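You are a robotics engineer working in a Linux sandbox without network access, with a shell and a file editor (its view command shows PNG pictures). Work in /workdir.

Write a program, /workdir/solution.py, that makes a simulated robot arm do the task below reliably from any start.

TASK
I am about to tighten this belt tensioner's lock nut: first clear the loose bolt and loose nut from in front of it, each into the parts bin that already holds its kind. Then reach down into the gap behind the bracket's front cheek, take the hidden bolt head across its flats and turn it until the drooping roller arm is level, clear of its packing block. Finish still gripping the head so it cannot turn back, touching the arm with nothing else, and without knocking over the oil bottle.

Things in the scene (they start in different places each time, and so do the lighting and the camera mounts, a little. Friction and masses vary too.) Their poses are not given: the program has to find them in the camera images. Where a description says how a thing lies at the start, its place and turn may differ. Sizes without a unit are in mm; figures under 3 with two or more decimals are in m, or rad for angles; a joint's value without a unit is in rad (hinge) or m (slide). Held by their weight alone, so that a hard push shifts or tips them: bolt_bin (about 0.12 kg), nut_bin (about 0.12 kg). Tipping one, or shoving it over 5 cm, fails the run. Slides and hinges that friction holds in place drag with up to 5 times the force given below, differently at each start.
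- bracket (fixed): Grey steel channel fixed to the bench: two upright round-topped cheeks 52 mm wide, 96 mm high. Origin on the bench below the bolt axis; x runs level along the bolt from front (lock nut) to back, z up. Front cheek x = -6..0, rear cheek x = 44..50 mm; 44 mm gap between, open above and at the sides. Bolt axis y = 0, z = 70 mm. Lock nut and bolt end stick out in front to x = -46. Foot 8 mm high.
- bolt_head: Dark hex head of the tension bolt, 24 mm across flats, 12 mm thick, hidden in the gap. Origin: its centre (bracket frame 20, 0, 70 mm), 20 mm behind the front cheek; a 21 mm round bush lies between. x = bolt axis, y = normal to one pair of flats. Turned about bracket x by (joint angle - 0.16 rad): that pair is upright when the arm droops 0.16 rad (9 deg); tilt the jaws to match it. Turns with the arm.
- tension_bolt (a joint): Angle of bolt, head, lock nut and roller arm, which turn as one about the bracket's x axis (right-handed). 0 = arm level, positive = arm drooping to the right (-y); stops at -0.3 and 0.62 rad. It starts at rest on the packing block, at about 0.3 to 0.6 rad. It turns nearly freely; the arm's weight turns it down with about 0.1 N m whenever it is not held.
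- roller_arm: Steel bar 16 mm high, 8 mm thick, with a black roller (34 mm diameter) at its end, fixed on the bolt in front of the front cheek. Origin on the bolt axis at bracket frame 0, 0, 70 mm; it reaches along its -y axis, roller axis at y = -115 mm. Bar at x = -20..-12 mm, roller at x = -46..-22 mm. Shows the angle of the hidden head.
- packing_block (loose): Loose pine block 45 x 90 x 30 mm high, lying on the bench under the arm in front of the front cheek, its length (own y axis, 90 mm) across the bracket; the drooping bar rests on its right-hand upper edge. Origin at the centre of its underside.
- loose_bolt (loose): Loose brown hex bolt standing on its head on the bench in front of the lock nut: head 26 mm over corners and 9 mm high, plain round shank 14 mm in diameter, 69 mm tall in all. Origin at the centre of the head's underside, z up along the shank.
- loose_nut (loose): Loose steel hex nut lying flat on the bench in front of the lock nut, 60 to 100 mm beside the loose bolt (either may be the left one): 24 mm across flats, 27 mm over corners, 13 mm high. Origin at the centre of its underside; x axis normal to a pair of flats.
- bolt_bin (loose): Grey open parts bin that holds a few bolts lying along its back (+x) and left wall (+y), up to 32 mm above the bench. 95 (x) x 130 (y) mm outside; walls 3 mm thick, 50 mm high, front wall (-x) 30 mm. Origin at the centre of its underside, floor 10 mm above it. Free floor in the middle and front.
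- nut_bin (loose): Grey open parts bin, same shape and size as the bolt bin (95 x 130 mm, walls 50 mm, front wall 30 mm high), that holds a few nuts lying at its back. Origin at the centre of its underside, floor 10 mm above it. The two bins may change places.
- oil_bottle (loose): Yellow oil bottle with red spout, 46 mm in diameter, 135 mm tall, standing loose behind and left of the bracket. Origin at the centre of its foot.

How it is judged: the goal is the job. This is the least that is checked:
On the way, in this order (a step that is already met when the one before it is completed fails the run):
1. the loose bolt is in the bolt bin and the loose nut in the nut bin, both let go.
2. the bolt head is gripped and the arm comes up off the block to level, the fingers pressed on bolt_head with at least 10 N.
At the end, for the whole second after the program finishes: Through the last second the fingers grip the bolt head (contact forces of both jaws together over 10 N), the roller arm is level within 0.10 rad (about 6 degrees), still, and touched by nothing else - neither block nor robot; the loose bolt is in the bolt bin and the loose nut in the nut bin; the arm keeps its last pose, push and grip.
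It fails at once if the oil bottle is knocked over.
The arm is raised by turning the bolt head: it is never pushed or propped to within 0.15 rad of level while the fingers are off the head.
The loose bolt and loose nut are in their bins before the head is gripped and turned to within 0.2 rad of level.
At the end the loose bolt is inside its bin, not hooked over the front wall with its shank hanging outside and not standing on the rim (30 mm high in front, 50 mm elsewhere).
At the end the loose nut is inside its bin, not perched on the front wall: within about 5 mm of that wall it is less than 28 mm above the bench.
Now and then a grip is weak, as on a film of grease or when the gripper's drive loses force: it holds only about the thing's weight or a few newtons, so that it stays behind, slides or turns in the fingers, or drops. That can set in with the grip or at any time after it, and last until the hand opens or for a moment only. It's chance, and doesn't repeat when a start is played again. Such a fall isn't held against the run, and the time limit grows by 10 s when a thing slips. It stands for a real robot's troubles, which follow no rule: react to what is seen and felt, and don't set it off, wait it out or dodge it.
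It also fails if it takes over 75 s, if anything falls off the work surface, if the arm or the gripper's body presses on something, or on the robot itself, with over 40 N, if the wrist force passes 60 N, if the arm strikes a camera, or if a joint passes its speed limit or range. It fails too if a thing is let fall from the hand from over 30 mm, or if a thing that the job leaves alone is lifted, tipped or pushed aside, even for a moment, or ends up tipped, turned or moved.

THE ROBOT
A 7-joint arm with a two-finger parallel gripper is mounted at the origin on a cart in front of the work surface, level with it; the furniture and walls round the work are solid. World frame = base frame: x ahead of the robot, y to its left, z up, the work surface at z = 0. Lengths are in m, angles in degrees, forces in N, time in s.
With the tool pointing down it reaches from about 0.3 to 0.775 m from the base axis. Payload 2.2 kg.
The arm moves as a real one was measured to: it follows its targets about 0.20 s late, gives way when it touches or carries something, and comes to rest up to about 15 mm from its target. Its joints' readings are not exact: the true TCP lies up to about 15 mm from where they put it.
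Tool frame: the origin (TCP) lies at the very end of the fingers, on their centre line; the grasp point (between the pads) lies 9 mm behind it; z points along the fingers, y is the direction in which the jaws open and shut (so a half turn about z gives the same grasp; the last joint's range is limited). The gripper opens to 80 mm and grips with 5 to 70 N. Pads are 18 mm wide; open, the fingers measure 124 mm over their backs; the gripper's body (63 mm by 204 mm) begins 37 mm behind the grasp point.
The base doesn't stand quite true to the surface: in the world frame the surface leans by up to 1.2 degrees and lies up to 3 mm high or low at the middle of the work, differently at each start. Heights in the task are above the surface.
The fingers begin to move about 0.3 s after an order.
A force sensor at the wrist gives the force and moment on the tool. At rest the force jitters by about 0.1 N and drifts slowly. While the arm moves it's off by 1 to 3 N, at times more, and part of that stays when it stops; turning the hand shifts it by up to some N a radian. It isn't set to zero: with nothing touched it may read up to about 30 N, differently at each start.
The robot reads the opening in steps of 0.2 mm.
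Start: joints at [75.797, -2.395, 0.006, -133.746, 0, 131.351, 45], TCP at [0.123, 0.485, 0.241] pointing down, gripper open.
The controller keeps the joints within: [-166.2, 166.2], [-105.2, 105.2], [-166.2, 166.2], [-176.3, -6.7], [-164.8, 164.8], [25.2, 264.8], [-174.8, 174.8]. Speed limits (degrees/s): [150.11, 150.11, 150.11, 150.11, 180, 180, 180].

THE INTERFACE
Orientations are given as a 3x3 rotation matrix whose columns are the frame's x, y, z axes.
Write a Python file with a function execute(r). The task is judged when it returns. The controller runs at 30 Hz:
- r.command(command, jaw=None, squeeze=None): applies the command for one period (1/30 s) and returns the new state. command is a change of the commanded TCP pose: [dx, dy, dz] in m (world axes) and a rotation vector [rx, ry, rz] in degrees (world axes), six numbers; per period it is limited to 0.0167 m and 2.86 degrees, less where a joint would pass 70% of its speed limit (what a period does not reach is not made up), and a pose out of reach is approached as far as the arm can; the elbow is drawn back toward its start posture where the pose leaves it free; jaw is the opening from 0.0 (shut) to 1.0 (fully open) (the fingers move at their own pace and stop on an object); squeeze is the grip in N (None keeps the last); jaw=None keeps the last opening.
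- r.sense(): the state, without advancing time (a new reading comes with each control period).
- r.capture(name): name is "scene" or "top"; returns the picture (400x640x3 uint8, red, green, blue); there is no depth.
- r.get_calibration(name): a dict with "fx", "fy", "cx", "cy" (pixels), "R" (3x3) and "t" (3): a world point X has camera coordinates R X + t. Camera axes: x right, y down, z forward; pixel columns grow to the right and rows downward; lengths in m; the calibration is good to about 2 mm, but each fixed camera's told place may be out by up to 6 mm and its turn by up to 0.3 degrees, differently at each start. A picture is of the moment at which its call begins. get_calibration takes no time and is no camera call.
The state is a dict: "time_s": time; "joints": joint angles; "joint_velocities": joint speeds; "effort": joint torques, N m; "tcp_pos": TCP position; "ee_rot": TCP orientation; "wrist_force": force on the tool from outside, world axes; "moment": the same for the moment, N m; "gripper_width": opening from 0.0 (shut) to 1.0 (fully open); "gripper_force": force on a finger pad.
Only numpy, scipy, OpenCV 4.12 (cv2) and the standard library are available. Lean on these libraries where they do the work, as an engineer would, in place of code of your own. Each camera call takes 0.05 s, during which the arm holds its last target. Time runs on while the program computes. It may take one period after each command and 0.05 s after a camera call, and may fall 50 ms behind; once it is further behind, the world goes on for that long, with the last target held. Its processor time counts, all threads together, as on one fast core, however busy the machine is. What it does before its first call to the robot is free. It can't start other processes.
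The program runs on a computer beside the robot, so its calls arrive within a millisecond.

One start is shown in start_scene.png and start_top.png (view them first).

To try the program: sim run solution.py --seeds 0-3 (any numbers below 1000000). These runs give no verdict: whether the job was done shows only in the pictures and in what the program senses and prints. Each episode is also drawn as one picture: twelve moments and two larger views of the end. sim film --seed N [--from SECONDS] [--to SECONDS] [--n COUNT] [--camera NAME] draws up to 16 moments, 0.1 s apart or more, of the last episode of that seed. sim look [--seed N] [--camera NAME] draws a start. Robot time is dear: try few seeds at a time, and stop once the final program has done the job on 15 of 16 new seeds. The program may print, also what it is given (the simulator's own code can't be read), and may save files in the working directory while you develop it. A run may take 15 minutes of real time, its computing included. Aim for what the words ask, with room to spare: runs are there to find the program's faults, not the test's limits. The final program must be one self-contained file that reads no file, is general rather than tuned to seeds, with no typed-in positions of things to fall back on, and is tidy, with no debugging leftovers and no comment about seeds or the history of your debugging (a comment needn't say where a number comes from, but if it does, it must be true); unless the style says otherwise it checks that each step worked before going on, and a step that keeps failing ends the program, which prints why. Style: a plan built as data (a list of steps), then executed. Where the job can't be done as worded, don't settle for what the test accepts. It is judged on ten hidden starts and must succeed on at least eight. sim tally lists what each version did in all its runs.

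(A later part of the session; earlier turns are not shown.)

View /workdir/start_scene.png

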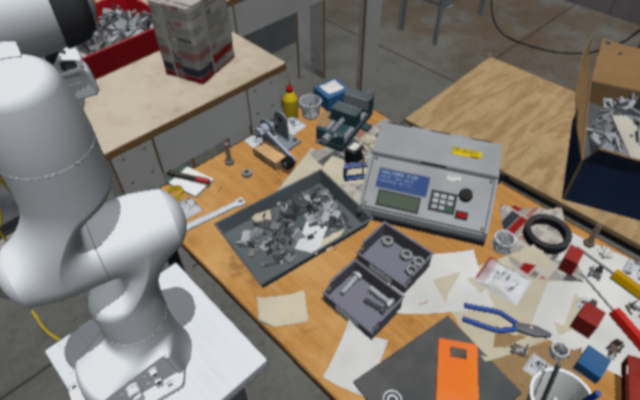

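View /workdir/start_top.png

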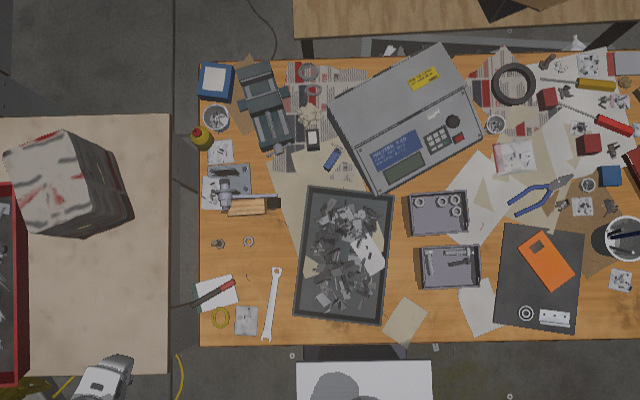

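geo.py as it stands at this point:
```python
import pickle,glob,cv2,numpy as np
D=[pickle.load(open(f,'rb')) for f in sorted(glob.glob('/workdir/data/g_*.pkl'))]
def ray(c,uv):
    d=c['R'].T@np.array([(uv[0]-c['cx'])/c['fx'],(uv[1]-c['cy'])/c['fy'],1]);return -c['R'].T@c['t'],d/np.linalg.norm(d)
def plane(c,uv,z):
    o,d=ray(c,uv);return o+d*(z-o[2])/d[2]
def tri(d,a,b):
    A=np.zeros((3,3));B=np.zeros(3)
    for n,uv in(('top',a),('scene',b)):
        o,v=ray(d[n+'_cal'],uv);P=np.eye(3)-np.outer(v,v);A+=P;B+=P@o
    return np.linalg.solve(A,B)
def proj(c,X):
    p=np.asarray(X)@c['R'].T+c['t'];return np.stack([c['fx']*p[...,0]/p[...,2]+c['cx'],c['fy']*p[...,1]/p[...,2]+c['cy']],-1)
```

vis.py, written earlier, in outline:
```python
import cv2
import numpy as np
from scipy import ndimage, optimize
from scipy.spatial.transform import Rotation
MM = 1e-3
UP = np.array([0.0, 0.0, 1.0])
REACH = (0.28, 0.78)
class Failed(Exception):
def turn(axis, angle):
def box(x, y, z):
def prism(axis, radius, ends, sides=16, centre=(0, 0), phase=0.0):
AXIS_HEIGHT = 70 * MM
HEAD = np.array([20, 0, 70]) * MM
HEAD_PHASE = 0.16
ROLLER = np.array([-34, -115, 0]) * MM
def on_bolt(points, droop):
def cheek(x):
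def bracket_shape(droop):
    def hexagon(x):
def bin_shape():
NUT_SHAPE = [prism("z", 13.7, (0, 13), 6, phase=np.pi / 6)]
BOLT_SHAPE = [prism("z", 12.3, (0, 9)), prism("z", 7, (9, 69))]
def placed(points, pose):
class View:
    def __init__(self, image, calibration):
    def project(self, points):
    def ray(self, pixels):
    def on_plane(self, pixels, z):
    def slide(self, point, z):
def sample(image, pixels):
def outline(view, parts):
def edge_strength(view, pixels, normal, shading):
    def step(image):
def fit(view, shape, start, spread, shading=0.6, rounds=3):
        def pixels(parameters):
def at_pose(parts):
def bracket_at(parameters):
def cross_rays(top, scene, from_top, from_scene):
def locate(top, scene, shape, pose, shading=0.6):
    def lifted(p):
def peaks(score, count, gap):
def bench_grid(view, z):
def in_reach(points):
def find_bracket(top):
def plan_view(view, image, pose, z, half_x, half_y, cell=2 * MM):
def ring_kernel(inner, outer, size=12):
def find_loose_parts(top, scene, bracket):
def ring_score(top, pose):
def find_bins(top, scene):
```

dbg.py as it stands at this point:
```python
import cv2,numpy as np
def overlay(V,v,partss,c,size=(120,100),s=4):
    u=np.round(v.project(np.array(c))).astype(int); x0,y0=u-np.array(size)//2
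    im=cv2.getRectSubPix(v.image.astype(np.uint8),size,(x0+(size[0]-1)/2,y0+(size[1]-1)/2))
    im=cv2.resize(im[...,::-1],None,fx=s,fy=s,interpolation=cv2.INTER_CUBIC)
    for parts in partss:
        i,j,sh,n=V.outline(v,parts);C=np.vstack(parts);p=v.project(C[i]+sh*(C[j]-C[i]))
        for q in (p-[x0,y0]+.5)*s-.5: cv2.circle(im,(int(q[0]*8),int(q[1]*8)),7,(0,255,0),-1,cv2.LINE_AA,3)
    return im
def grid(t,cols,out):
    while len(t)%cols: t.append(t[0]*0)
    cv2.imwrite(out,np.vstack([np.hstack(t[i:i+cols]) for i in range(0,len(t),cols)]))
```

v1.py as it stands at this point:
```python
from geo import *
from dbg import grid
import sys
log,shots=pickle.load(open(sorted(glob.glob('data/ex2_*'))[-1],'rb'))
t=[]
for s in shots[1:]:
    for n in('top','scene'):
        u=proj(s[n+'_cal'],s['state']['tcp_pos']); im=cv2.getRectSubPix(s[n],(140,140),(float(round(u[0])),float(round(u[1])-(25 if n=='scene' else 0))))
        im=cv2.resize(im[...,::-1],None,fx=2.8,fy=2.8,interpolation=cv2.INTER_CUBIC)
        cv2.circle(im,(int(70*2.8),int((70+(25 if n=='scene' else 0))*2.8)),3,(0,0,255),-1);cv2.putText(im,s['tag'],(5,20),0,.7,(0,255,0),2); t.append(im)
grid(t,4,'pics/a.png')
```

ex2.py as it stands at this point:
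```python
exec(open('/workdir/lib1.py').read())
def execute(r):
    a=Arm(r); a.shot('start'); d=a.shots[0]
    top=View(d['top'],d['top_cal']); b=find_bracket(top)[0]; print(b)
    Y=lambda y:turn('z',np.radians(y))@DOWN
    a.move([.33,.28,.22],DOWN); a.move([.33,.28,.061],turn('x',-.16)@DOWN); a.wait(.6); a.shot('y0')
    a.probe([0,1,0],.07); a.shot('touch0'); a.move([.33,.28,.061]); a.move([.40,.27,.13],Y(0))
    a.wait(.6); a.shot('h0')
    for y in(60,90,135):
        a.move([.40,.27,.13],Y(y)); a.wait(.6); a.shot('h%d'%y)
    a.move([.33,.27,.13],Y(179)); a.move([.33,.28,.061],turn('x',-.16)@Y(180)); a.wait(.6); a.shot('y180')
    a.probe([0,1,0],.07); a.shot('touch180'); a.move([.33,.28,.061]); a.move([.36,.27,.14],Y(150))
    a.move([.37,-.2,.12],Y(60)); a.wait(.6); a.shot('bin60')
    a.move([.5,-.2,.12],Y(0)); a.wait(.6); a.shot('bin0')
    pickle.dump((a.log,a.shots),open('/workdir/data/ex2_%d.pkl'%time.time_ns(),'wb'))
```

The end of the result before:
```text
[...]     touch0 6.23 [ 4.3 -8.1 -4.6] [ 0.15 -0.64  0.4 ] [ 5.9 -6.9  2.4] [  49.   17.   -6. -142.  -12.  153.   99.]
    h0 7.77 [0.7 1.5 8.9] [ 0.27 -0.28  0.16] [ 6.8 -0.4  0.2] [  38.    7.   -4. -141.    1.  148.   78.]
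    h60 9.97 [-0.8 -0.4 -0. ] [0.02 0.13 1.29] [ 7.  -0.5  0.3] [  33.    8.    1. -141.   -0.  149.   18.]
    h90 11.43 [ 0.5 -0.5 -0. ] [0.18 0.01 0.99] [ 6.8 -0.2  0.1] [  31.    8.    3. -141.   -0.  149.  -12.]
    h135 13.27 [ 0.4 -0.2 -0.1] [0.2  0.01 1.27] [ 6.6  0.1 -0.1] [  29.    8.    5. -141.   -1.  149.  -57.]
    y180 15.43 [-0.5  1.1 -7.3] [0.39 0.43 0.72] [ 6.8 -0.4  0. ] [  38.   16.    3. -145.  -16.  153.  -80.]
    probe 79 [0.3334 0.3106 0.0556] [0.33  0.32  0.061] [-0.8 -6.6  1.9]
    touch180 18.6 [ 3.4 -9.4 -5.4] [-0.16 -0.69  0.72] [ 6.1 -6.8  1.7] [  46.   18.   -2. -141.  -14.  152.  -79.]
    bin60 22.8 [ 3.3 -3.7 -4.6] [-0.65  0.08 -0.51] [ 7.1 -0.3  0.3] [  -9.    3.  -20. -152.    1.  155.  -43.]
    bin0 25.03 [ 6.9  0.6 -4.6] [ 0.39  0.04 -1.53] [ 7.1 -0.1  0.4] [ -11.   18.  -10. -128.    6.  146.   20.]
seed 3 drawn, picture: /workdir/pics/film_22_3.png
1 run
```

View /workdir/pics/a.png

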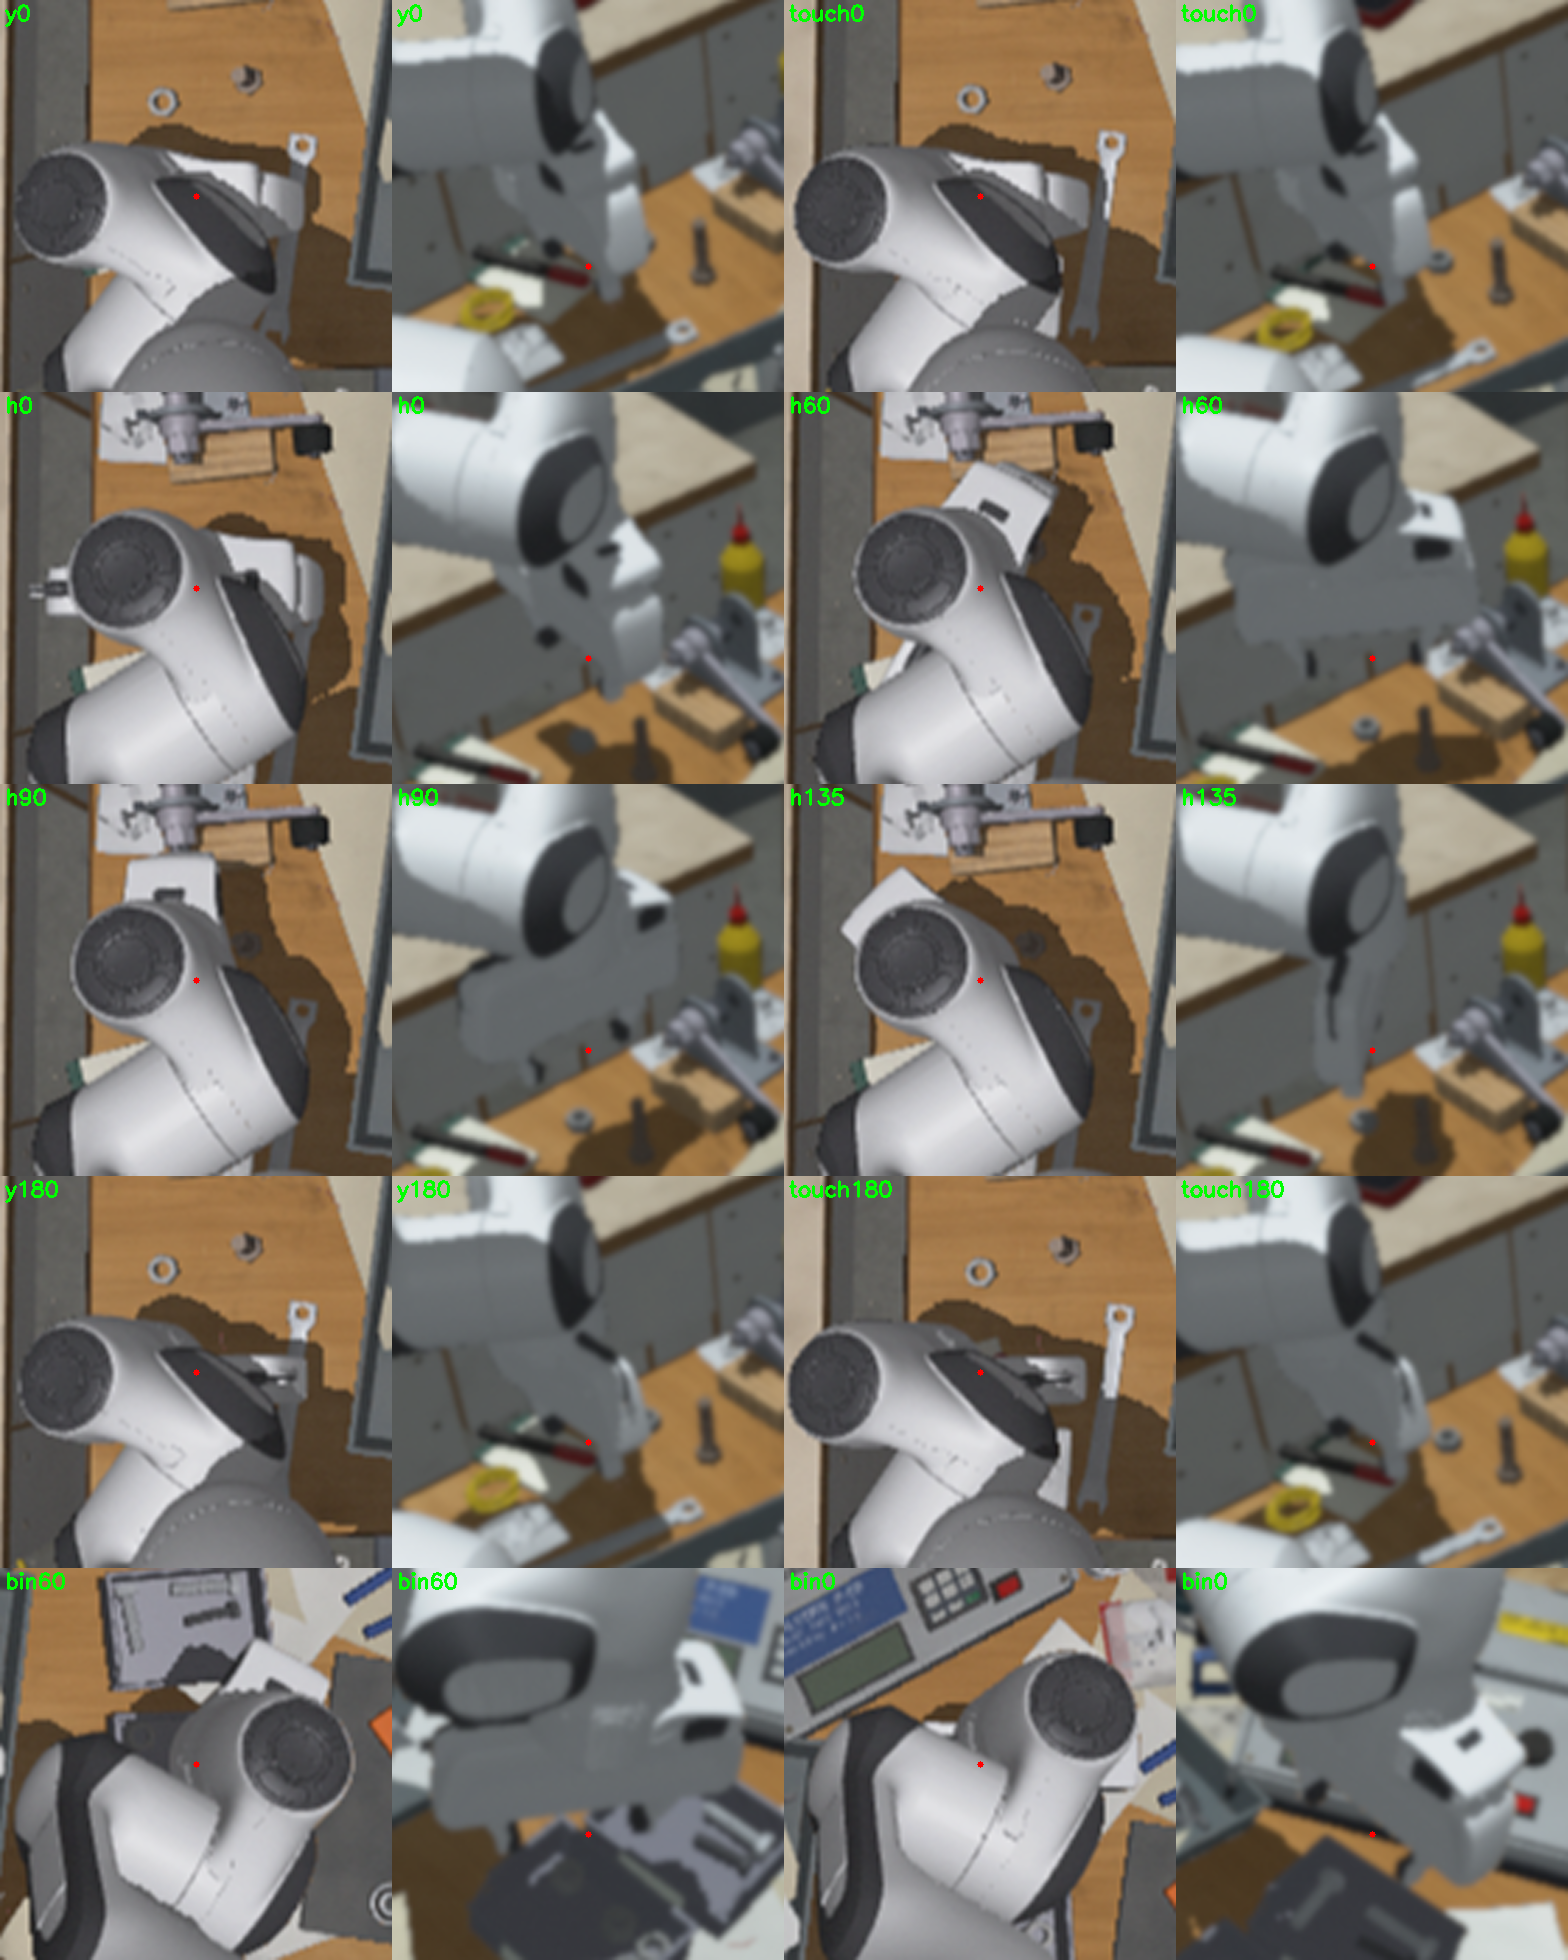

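```bash
cd /workdir; cat > v2.py <<'E'
from geo import *
import vis as V
from vis import *
from dbg import *
log,shots=pickle.load(open(sorted(glob.glob('data/ex2_*'))[-1],'rb'))
S={s['tag']:s for s in shots}
t=[]
def parts(w):
    h=w/2
    return [box((-20,20),(-100,100),(-107,-46))]+[box((-9,9),(s*h,s*(h+8)),(-18,0)) for s in(1,-1)]+[prism('z',38,(-301,-300),32)]
for tag,n,off in(('h0','top',.1),('y180','top',.08),('h60','scene',.05),('h0','scene',.05),('h90','scene',.05),('y180','scene',.05)):
    s=S[tag];st=s['state'];v=View(s[n],s[n+'_cal'])
    t.append(overlay(V,v,[[p@st['ee_rot'].T+st['tcp_pos']] for p in parts(80)],st['tcp_pos']+[0,0,off],(120,84),7))
grid(t,2,'pics/a.png')
log,_=pickle.load(open(sorted(glob.glob('data/ex1_*'))[-1],'rb'))
from scipy.signal import lfilter
c=np.array([l['cp'] for l in log]);m=np.array([l['tcp_pos'] for l in log])
for seg in((0,200),(400,520)):
  c1=c[slice(*seg)];m1=m[slice(*seg)]
  res=[]
  for d in range(0,6):
    for a in np.arange(0,.85,.05):
        x=np.vstack([np.repeat(c1[:1],d,0),c1])[:len(c1)]-c1[0]
        y=lfilter([1-a],[1,-a],x,axis=0); e=np.diff(y-m1,axis=0)[10:]; res.append((e.std().round(6),d,round(a,2)))
  print(sorted(res)[:4])
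# FK check
def fk(q):
    DH=[(0,.333,0),(0,0,-90),(0,.316,90),(.0825,0,90),(-.0825,.384,-90),(0,0,90),(.088,0,90)]
    R=np.eye(3);p=np.zeros(3)
    for (a,d,al),qi in zip(DH,np.radians(q)):
        p=p+R[:,0]*a;R=R@turn('x',np.radians(al))@turn('z',qi);p=p+R[:,2]*d
    return p,R
for l in log[::200]:
    p,R=fk(l['joints']);print(R.T@(l['tcp_pos']-p))
E
python3 v2.py
```

View /workdir/pics/a.png

```text
[(np.float64(0.000221), 5, np.float64(0.6)), (np.float64(0.000221), 5, np.float64(0.65)), (np.float64(0.00023), 5, np.float64(0.55)), (np.float64(0.000236), 4, np.float64(0.7))]
[(np.float64(0.000239), 1, np.float64(0.8)), (np.float64(0.00024), 2, np.float64(0.75)), (np.float64(0.000245), 3, np.float64(0.7)), (np.float64(0.000246), 3, np.float64(0.65))]
[-4.42225762e-16 -4.30770173e-16  2.19200000e-01]
[-5.87995836e-16 -1.04335183e-16  2.19200000e-01]
[-5.73608096e-16 -3.52703687e-16  2.19200000e-01]
[-2.00560942e-16 -7.41943748e-16  2.19200000e-01]
[-1.16866542e-16 -7.97214608e-16  2.19200000e-01]
```

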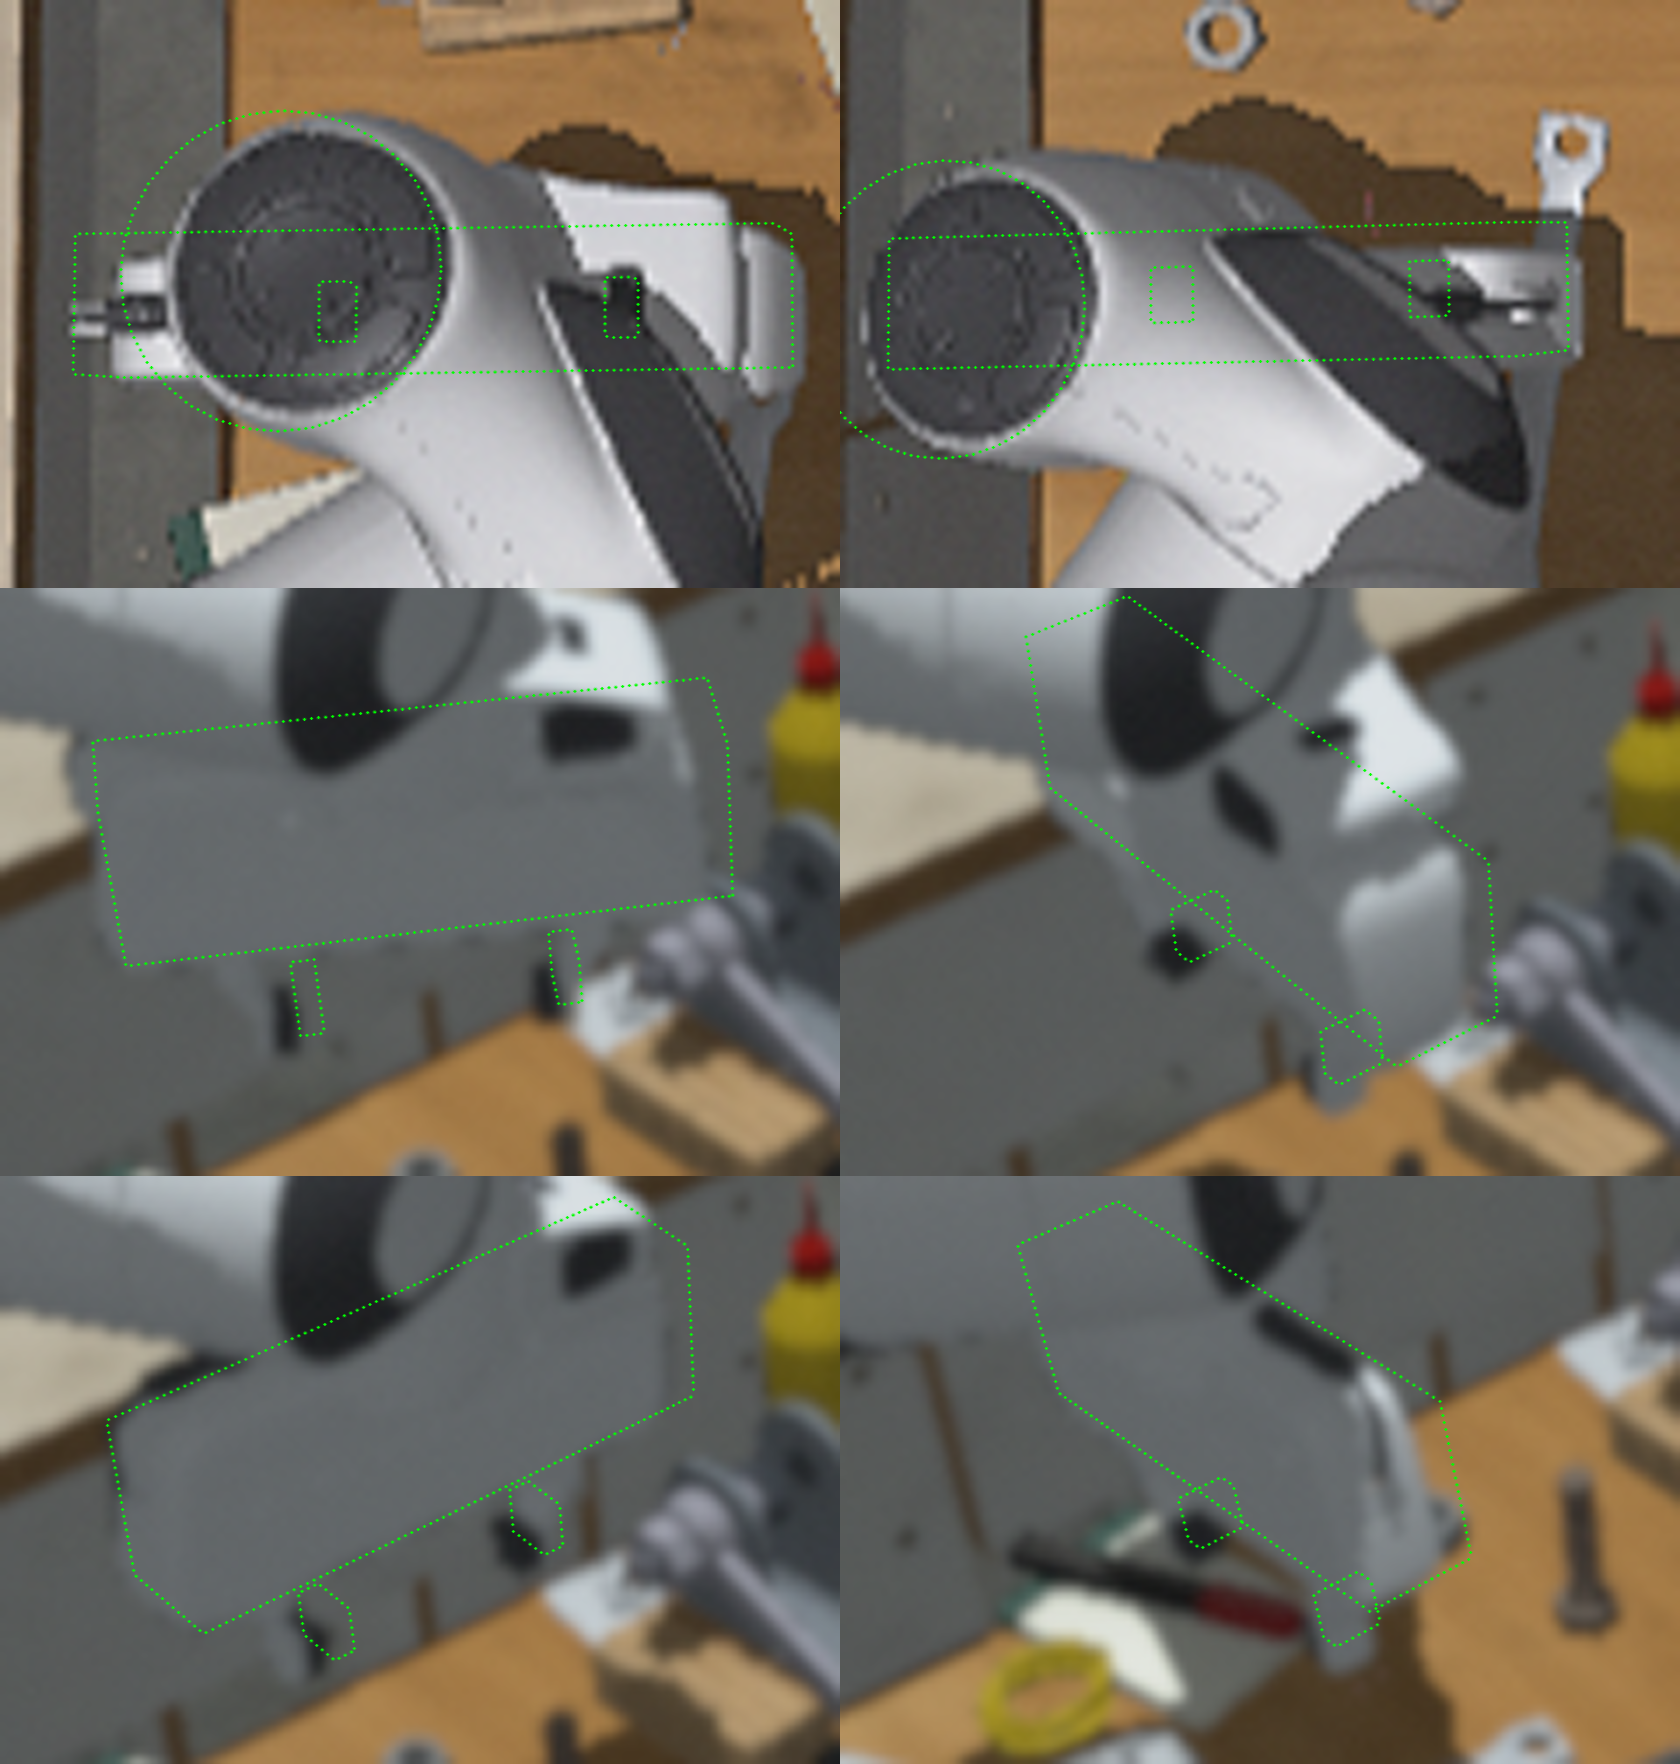

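```bash
cd /workdir; cat > ex3.py <<'E'
exec(open('/workdir/lib1.py').read())
def execute(r):
    a=Arm(r)
    Y=lambda y:turn('z',np.radians(y))@DOWN
    a.move([.33,.27,.2],Y(120),w=90); a.move([.33,.28,.09],Y(180)); a.wait(.5)
    for z,t,pitch in((.070,-.16,0),(.061,-.16,0),(.053,-.16,0),(.045,-.16,0),(.061,-.08,0),(.053,-.08,0),(.061,-.16,.2)):
        R=turn('x',t)@turn('y',pitch)@Y(180)
        a.move([.33,.302-(t+.16)*-80e-3,z+.004],R); a.wait(.9); print(z,t,pitch,end=' '); a.probe([0,1,0],.04,F=3)
        s=a.s; g=s['tcp_pos']-.009*s['ee_rot'][:,2]; print('   grasp',g.round(4),'tilt',np.arctan2(s['ee_rot'][1,2],-s['ee_rot'][2,2]).round(3),'M',s['moment'].round(2))
    a.move([.33,.28,.061]);a.wait(.4);print(a.s['moment'],a.s['wrist_force'])
E
sim run ex3.py --seeds 3
```

```text
seed 3: ran (24.8 s)
  peaks (forces smoothed over 0.04 s; joint_speed as a share of its limit): {'wrist_N': 4.13, 'joint_speed': 0.43}
  printed:
    0.07 -0.16 0 probe 21 [0.3316 0.3099 0.0729] [0.33  0.313 0.074] [ 0.6 -1.7  0.1]
       grasp [0.3315 0.3113 0.0818] tilt -0.167 M [-0.   -0.08  0.04]
    0.061 -0.16 0 probe 30 [0.3268 0.3108 0.0641] [0.33   0.3175 0.065 ] [-0.2 -2.1 -0.4]
       grasp [0.3268 0.3122 0.073 ] tilt -0.157 M [-0.1  -0.08  0.04]
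    0.053 -0.16 0 probe 34 [0.3289 0.3112 0.057 ] [0.33   0.3195 0.057 ] [ 0.3 -2.1  0.2]
       grasp [0.3288 0.3126 0.0659] tilt -0.154 M [-0.08 -0.11  0.02]
    0.045 -0.16 0 probe 38 [0.3306 0.3114 0.0491] [0.33   0.3215 0.049 ] [-0.3 -2.   0.7]
       grasp [0.3306 0.3128 0.058 ] tilt -0.154 M [-0.09 -0.1   0.01]
    0.061 -0.08 0 probe 44 [0.3268 0.3171 0.0673] [0.33   0.3309 0.065 ] [-0.7 -3.5 -0.6]
       grasp [0.3268 0.3177 0.0763] tilt -0.07 M [-0.53 -0.11  0.03]
    0.053 -0.08 0 probe 34 [0.3313 0.317  0.0568] [0.33   0.3259 0.057 ] [-0.5 -2.2  0.7]
       grasp [0.3313 0.3177 0.0658] tilt -0.074 M [-0.24 -0.11  0.01]
    0.061 -0.16 0.2 probe 25 [0.3299 0.309  0.065 ] [0.33  0.315 0.065] [-0.1 -4.   0.8]
       grasp [0.3318 0.3104 0.0736] tilt -0.163 M [-0.28 -0.36  0.2 ]
    [ 0.16723305 -0.46633875  0.00515588] [ 7.11742259 -0.51699262 -0.35362594]
seed 3 drawn, picture: /workdir/pics/film_23_3.png
1 run
```

```bash
cd /workdir; cat > t4.py <<'E'
from geo import D
from vis import *
np.set_printoptions(precision=3,suppress=True,linewidth=200)
for k,d in enumerate(D):
    top,sc=View(d['top'],d['top_cal']),View(d['scene'],d['scene_cal'])
    b=find_bracket(top)[0]; b=locate(top,sc,bracket_at,b)[0]
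    im=top.image; y=(np.minimum(im[...,0],im[...,1])-im[...,2])/(im.sum(2)+10)
    pl,pts=plan_view(top,y,np.r_[b[:3]+[.12,.05,0],0],.05,.09,.1)
    m=pl>.22; c=pts[m].mean(0)
    print(k,c,m.sum(),'rel',turn('z',-b[3])@(c-b[:3]))
E
OMP_NUM_THREADS=1 python3 t4.py
```

```text
0 [0.663 0.373 0.05 ] 436 rel [0.128 0.036 0.05 ]
1 [0.689 0.393 0.057] 575 rel [0.141 0.128 0.05 ]
2 [0.663 0.375 0.051] 447 rel [0.117 0.064 0.05 ]
3 [0.671 0.379 0.052] 472 rel [0.118 0.061 0.05 ]
4 [0.654 0.379 0.053] 464 rel [0.124 0.087 0.05 ]
5 [0.66  0.391 0.057] 590 rel [0.103 0.101 0.05 ]
6 [0.656 0.399 0.061] 289 rel [0.111 0.128 0.05 ]
7 [0.66  0.368 0.057] 470 rel [0.137 0.051 0.05 ]
8 [0.667 0.395 0.051] 600 rel [0.125 0.126 0.05 ]
9 [0.681 0.374 0.052] 465 rel [0.113 0.084 0.05 ]
10 [0.659 0.379 0.063] 257 rel [0.098 0.109 0.05 ]
11 [0.646 0.378 0.046] 474 rel [0.125 0.113 0.05 ]
12 [0.673 0.386 0.046] 491 rel [0.137 0.082 0.05 ]
13 [0.658 0.381 0.049] 244 rel [0.078 0.079 0.05 ]
14 [0.647 0.387 0.055] 476 rel [0.098 0.087 0.05 ]
15 [0.664 0.383 0.049] 248 rel [0.109 0.087 0.05 ]
16 [0.662 0.369 0.059] 177 rel [0.129 0.076 0.05 ]
17 [0.67  0.364 0.063] 468 rel [0.128 0.07  0.05 ]
18 [0.661 0.38  0.05 ] 481 rel [0.132 0.051 0.05 ]
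19 [0.675 0.415 0.041] 239 rel [0.127 0.107 0.05 ]
```

View /workdir/pics/film_25_3.png

```bash
cd /workdir; cat > tr.py <<'E'
import pickle,sys,numpy as np
np.set_printoptions(precision=1,suppress=True,linewidth=200)
L=pickle.load(open(sys.argv[1],'rb'));a,b,n=map(float,sys.argv[2:5])
S=[s for s in L['states'] if a<=s['time_s']<=b];f0=S[0]['wrist_force'];m0=S[0]['moment']
for s in S[::int(n)]:
    z=s['rot'][:,2];g=s['grot'][:,2]
    print('%.2f'%s['time_s'],s['pos']*1e3,(s['pos']-s['goal'])*1e3,'F',s['wrist_force']-f0,'M',(s['moment']-m0)*10,'w %.1f %.0f'%(s['gripper_width']*80,s['gripper_force']),'tilt %.3f %.3f'%(np.arctan2(z[1],-z[2]),np.arctan2(g[1],-g[2])),s['step'][:8])
E
python3 tr.py data/r_221124456.pkl 39.8 43.7 3;  python3 tr.py data/r_221124456.pkl 20 23.5 3
```

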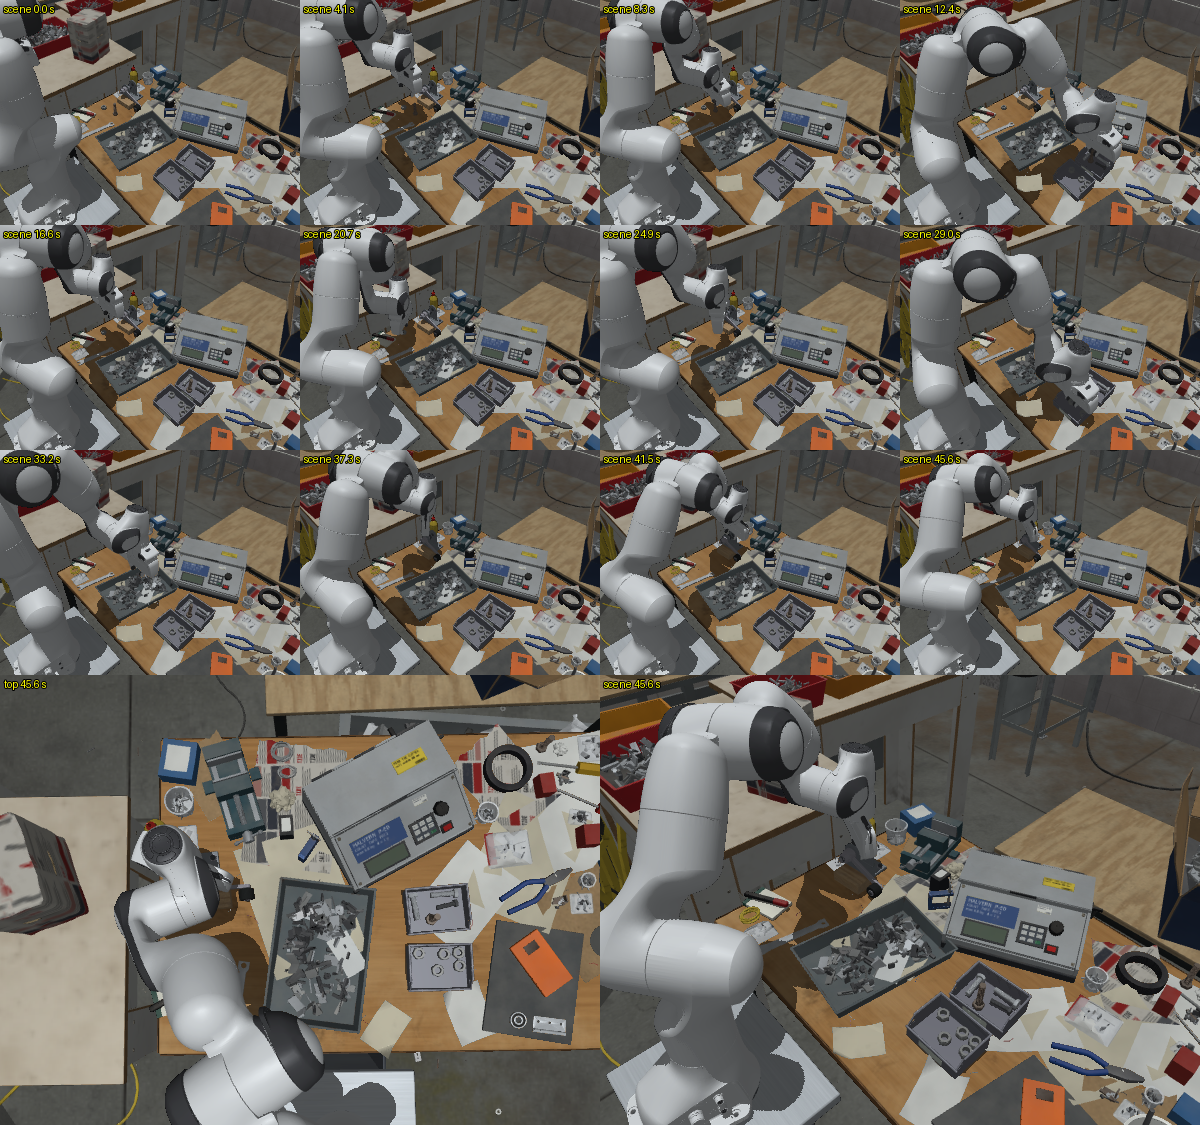

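```text
39.81 [576.5 294.2  99.5] [ 2.5  1.6 -3. ] F [0. 0. 0.] M [0. 0. 0.] w 46.1 0 tilt 0.255 0.252 reach in
39.91 [577.  294.2 100.7] [ 3.   1.6 -1.8] F [ 0.2  0.2 -0.2] M [-0.1  0.1 -0. ] w 46.1 0 tilt 0.255 0.252 reach in
40.01 [577.4 294.3 101.8] [ 3.5  1.7 -0.7] F [ 0.5 -0.1 -0.1] M [-0.   0.1 -0. ] w 46.1 0 tilt 0.255 0.252 reach in
40.11 [577.7 294.3 102.6] [3.8 1.7 0.1] F [ 0.9 -0.1 -0.2] M [-0.   0.1 -0. ] w 46.1 0 tilt 0.255 0.252 reach in
40.21 [577.8 294.4 102.9] [3.9 1.8 0.4] F [ 0.4 -0.1 -0.2] M [ 0.  0. -0.] w 46.1 0 tilt 0.255 0.252 reach in
40.31 [577.6 294.3 102.8] [3.7 1.7 0.2] F [ 0.6 -0.2 -0.6] M [ 0.  0. -0.] w 46.1 0 tilt 0.255 0.252 reach in
40.41 [576.9 294.  102.4] [ 3.   1.4 -0.2] F [ 0.6 -0.  -0.3] M [-0.1  0.   0. ] w 46.1 0 tilt 0.254 0.252 reach in
40.51 [576.1 293.6 102. ] [ 2.2  1.  -0.5] F [ 0.7 -0.4 -0.2] M [-0.   0.1  0. ] w 46.1 0 tilt 0.253 0.252 reach in
40.61 [575.4 293.2 101.9] [ 1.5  0.6 -0.6] F [ 0.2 -0.4 -0.4] M [-0.   0.1  0. ] w 46.1 0 tilt 0.253 0.252 reach in
40.71 [574.9 292.9 102.1] [ 1.   0.3 -0.4] F [ 0.3 -0.1 -0.3] M [ 0.   0.1 -0. ] w 46.1 0 tilt 0.252 0.252 reach in
40.81 [574.6 292.7 102.3] [ 0.7 -0.8  3.7] F [ 0.4  0.1 -0.1] M [0. 0. 0.] w 46.1 0 tilt 0.252 0.252 reach in
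40.91 [574.2 292.7 102.1] [ 0.5 -1.9  7.4] F [0.5 0.3 0.2] M [ 0.1 -0.  -0.1] w 46.1 0 tilt 0.252 0.252 reach in
41.01 [573.  292.6 100.9] [-0.6 -2.9 10. ] F [ 0.7 -0.  -0.1] M [-0.  -0.1  0. ] w 46.1 0 tilt 0.250 0.252 reach in
41.11 [571.4 292.7  99.2] [-2.1 -3.9 12.2] F [ 0.5 -0.   0.1] M [ 0.1 -0.1 -0. ] w 46.1 0 tilt 0.248 0.252 reach in
41.21 [569.7 292.9  97.5] [-3.7 -4.7 14.4] F [ 0.9 -0.1 -0.1] M [0.1 0.1 0.1] w 46.1 0 tilt 0.246 0.252 reach in
41.31 [568.9 293.5  95.6] [-4.4 -5.1 16.3] F [ 1.3 -0.1  0.2] M [ 0.1 -0.1 -0. ] w 46.1 0 tilt 0.245 0.252 reach in
41.41 [568.6 294.2  92.6] [-4.5 -5.4 17.3] F [ 0.7 -0.8 -0.1] M [ 0.2 -0.1  0. ] w 46.1 0 tilt 0.245 0.252 reach in
41.51 [568.3 294.7  88.7] [-4.7 -5.8 17.2] F [ 0.1 -0.1 -0.3] M [ 0.1 -0.1  0. ] w 46.1 0 tilt 0.246 0.252 reach in
41.61 [568.  295.1  84.4] [-4.9 -6.4 16.8] F [1.4 0.1 0.2] M [ 0.1 -0.1 -0. ] w 46.1 0 tilt 0.247 0.252 reach in
41.71 [567.6 295.6  80.1] [-5.2 -6.9 16.4] F [-0.5 -0.7 -0.9] M [-0.   0.1  0. ] w 46.1 0 tilt 0.247 0.252 reach in
41.81 [567.6 296.4  76.3] [-5.1 -7.1 16.4] F [ 0.8 -0.6 -0.4] M [0.  0.1 0. ] w 46.1 0 tilt 0.248 0.252 reach in
41.91 [568.3 297.8  72.8] [-4.3 -6.7 16.8] F [ 0.5 -0.5  0.3] M [0.1 0.1 0. ] w 46.1 0 tilt 0.248 0.252 reach in
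42.01 [569.3 299.4  69.4] [-3.2 -6.2 17.2] F [ 0.6  0.4 -0.4] M [ 0. -0.  0.] w 46.1 0 tilt 0.249 0.252 reach in
42.11 [570.2 300.9  65.8] [-2.1 -5.6 17.5] F [ 0.7  0.2 -0.5] M [ 0.  -0.1 -0. ] w 46.1 0 tilt 0.250 0.252 reach in
42.21 [571.  302.4  62.1] [-1.3 -5.1 17.6] F [ 0.3 -0.3 -0.7] M [ 0.1 -0.  -0. ] w 46.1 0 tilt 0.251 0.252 reach in
42.31 [571.5 303.6  58.2] [-0.6 -4.9 17.6] F [ 0.8  0.4 -0.2] M [ 0.1 -0.1 -0.1] w 46.1 0 tilt 0.251 0.252 reach in
42.41 [571.8 304.8  54.2] [-0.3 -4.  14.6] F [ 1.1  0.7 -0.2] M [ 0.1 -0.1 -0.1] w 46.1 0 tilt 0.252 0.252 reach in
42.51 [572.  305.8  50.5] [-0.1 -2.9 10.9] F [ 0.8 -0.7 -0.6] M [ 0. -0.  0.] w 46.1 0 tilt 0.252 0.252 reach in
42.61 [572.3 306.5  48. ] [ 0.1 -2.2  8.4] F [ 0.6  0.  -0.3] M [ 0.  0. -0.] w 46.1 0 tilt 0.252 0.252 reach in
42.71 [572.7 306.8  47.2] [ 0.6 -1.8  6.6] F [ 0.6  0.  -0.3] M [ 0.  -0.  -0.1] w 46.1 0 tilt 0.252 0.250 reach in
42.81 [573.1 307.   47. ] [ 1.  -1.3  3.5] F [ 1.1 -0.1 -0.2] M [0.2 0.  0.1] w 46.1 0 tilt 0.252 0.245 reach in
42.91 [573.5 306.7  46.2] [ 1.3 -1.1 -1.8] F [ 0.6 -0.1 -0.3] M [-0.   0.1  0.2] w 46.1 0 tilt 0.252 0.237 reach in
43.01 [574.1 306.1  45.4] [ 1.8 -1.  -8.5] F [-4.5 -1.1  0.4] M [-0.5  6.7  2.5] w 46.1 0 tilt 0.248 0.225 reach in
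43.11 [573.5 306.6  44.4] [  1.1   0.3 -16.5] F [-7.4 -3.1  1.9] M [-2.8 13.5  4.5] w 46.1 0 tilt 0.239 0.210 reach in
43.21 [572.4 307.5  44.6] [ -0.1   2.1 -24.3] F [-6.7 -1.4  0.5] M [-1.1 13.3  4.2] w 46.1 0 tilt 0.223 0.192 reach in
43.31 [572.1 309.   46.9] [ -0.5   4.6 -30.6] F [-0.   0.9 -0.6] M [1.4 1.3 0.2] w 46.1 0 tilt 0.204 0.171 reach in
43.41 [575.6 309.5  54.1] [  2.8   6.1 -32.4] F [-3.3  0.2 -3.8] M [1.5 8.1 2.1] w 46.1 1 tilt 0.183 0.148 reach in
43.51 [573.8 309.6  57.5] [  1.    7.3 -38.1] F [  5.2   0.8 -23.4] M [ 17.8 -20.8  51.7] w 46.3 78 tilt 0.156 0.124 reach in
43.61 [574.2 309.1  57.5] [0. 0. 0.] F [ -2.   -3.2 -18.1] M [ 32.5 -17.1  61.7] w 46.3 91 tilt 0.131 0.115 reach in
20.01 [420.1 321.8  25.9] [ 3.4  3.  -0.7] F [0. 0. 0.] M [0. 0. 0.] w 47.9 0 tilt -0.002 0.000 pick up 
20.11 [420.1 321.7  25.8] [ 3.4  3.  -0.8] F [-0.3 -0.4 -0.4] M [-0.   0.1  0.1] w 47.9 0 tilt -0.001 0.000 pick up 
20.21 [419.6 321.4  25.4] [ 2.9  2.6 -1.2] F [-0.4 -0.3 -0.1] M [0.  0.1 0. ] w 47.9 0 tilt -0.001 0.000 pick up 
20.31 [418.8 320.9  24.8] [ 2.2  2.1 -1.7] F [-1.  -0.3 -0.3] M [ 0.   0.2 -0. ] w 47.9 0 tilt -0.001 0.000 pick up 
20.41 [418.2 320.3  24.3] [ 1.5  1.6 -2.3] F [-0.6 -0.2 -0.3] M [-0.1  0.1  0. ] w 47.9 0 tilt -0.001 0.000 pick up 
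20.51 [417.8 319.9  24. ] [ 1.1  1.2 -2.6] F [-0.6 -0.2 -0.1] M [ 0.   0.1 -0.1] w 47.9 0 tilt -0.001 0.000 pick up 
20.61 [417.5 319.5  24. ] [ 0.8  0.8 -2.5] F [ 0.  -0.  -0.1] M [-0.1  0.2  0. ] w 47.9 0 tilt -0.001 0.000 pick up 
20.71 [417.4 319.3  24.6] [ 0.7  0.6 -2. ] F [-0.4 -0.7 -0.4] M [-0.1  0.1  0. ] w 47.9 0 tilt -0.000 0.000 pick up 
20.81 [417.4 319.1  25.4] [ 0.7  0.4 -1.2] F [-0.2 -0.3 -0.5] M [-0.   0.1  0. ] w 47.9 0 tilt 0.000 0.000 pick up 
20.91 [417.3 318.9  26.1] [ 0.6  0.2 -0.4] F [-0.1 -0.4 -0.3] M [-0.   0.1  0.1] w 47.9 0 tilt 0.001 0.000 pick up 
21.01 [417.1 318.8  26.6] [0.4 0.1 3. ] F [-0.1 -0.2 -0.3] M [0.  0.1 0. ] w 47.9 0 tilt 0.001 0.000 pick up 
21.11 [416.8 318.6  26.6] [ 0.1 -0.1  6. ] F [-0.3 -0.1 -0.3] M [-0.  0. -0.] w 47.9 0 tilt 0.001 0.000 pick up 
21.21 [416.1 318.2  26.1] [-0.6 -0.5  8.6] F [ 0.2 -0.3 -0.4] M [-0.   0.1  0. ] w 47.9 0 tilt 0.000 0.000 pick up 
21.31 [415.3 317.7  25.5] [-1.4 -1.  11. ] F [-0.2 -0.4 -0.1] M [-0.1  0.1  0.1] w 47.9 0 tilt -0.000 0.000 pick up 
21.41 [414.7 317.2  24.9] [-2.  -1.5 13.3] F [-0.1 -0.5  0.1] M [-0.1  0.2 -0. ] w 47.9 0 tilt -0.000 0.000 pick up 
21.51 [414.4 317.1  23.5] [-2.3 -1.7 15. ] F [-0.   0.   0.3] M [-0.   0.   0.1] w 47.9 0 tilt 0.000 0.000 pick up 
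21.61 [414.  316.8  21.3] [-2.7 -2.  15.7] F [-0.6 -0.4 -0.1] M [-0.1  0.1  0. ] w 47.9 0 tilt 0.000 0.000 pick up 
21.71 [413.4 316.3  18.4] [-3.3 -2.4 15.8] F [ 0.1 -0.1  0.4] M [-0.1  0.   0. ] w 47.9 0 tilt 0.000 0.000 pick up 
21.81 [412.7 315.8  15.3] [-4.  -2.9 15.7] F [ 0.  -0.4  0.4] M [-0.1  0.2  0. ] w 47.9 0 tilt 0.000 0.000 pick up 
21.91 [412.3 315.5  12.4] [-4.4 -3.3 15.8] F [-0.2 -0.  -0.4] M [-0.2  0.2  0. ] w 47.9 0 tilt 0.000 0.000 pick up 
22.01 [412.5 315.7   9.6] [-4.2 -3.  16.1] F [-0.2 -0.1 -0.4] M [-0.1  0.2  0. ] w 47.9 0 tilt 0.000 0.000 pick up 
22.11 [413.4 316.3   7. ] [-3.3 -2.4 16.4] F [ 0.1 -0.9 -0.4] M [-0.   0.1  0. ] w 47.9 0 tilt 0.001 0.000 pick up 
22.21 [414.4 317.1   4.2] [-2.3 -1.6 16.7] F [-0.1 -0.5 -0.2] M [-0.1  0.1  0. ] w 47.9 0 tilt 0.001 0.000 pick up 
22.31 [414.8 317.5   3. ] [0. 0. 0.] F [-5.4 -4.   8.6] M [-6.8  8.8 -0. ] w 47.9 4 tilt 0.001 0.000 pick up 
22.41 [414.9 317.6   3.2] [0.1 0.1 0.2] F [-0.5 -0.   0.1] M [ 0.2 -0.2  0. ] w 47.9 0 tilt 0.001 0.000 pick up 
22.51 [416.1 318.6   4. ] [1.3 1.1 1. ] F [-0.6 -0.1  0.2] M [0.1 0.  0. ] w 47.9 0 tilt 0.003 0.000 pick up 
22.61 [418.8 321.6   1.9] [ 0.9  0.8 -1. ] F [-0.1 -0.7 -0.1] M [-0.1  0.2  0. ] w 47.9 0 tilt 0.009 0.005 pick up 
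22.71 [419.5 322.1   2.4] [ 1.4  1.1 -1.1] F [-0.3 -0.5  0.1] M [-0.2  0.3  0. ] w 47.9 0 tilt 0.010 0.005 pick up 
22.81 [420.8 323.2   3.2] [ 2.6  2.2 -0.2] F [-0.2 -0.2 -0.3] M [-0.   0.2  0. ] w 47.9 0 tilt 0.012 0.005 pick up 
22.91 [421.8 324.    3.9] [3.6 3.  0.5] F [-0.  -0.  -0.2] M [-0.1  0.2 -0. ] w 47.9 0 tilt 0.013 0.005 pick up 
23.01 [422.1 324.3   4.2] [4.  3.3 0.7] F [ 0.2 -0.5 -0.3] M [-0.1  0.2 -0. ] w 44.6 0 tilt 0.013 0.005 pick up 
23.11 [422.1 324.3   4.3] [3.9 3.3 0.8] F [-0.2 -0.3 -0.4] M [-0.2  0.4 -0. ] w 35.6 0 tilt 0.011 0.005 pick up 
23.21 [422.  324.2   4.3] [3.8 3.2 0.9] F [ 0.  -0.2 -0.2] M [-0.2  0.2  0. ] w 25.7 0 tilt 0.009 0.005 pick up 
23.31 [421.9 324.2   4.4] [3.8 3.2 1. ] F [ 0.2 -0.1 -0.5] M [-0.   0.1  0. ] w 23.9 30 tilt 0.008 0.005 pick up 
23.41 [421.9 324.2   4.5] [ 3.8  3.2 -1.8] F [ 0.1 -0.3 -0.6] M [-0.1  0.1 -0. ] w 23.9 30 tilt 0.006 0.005 pick up
```

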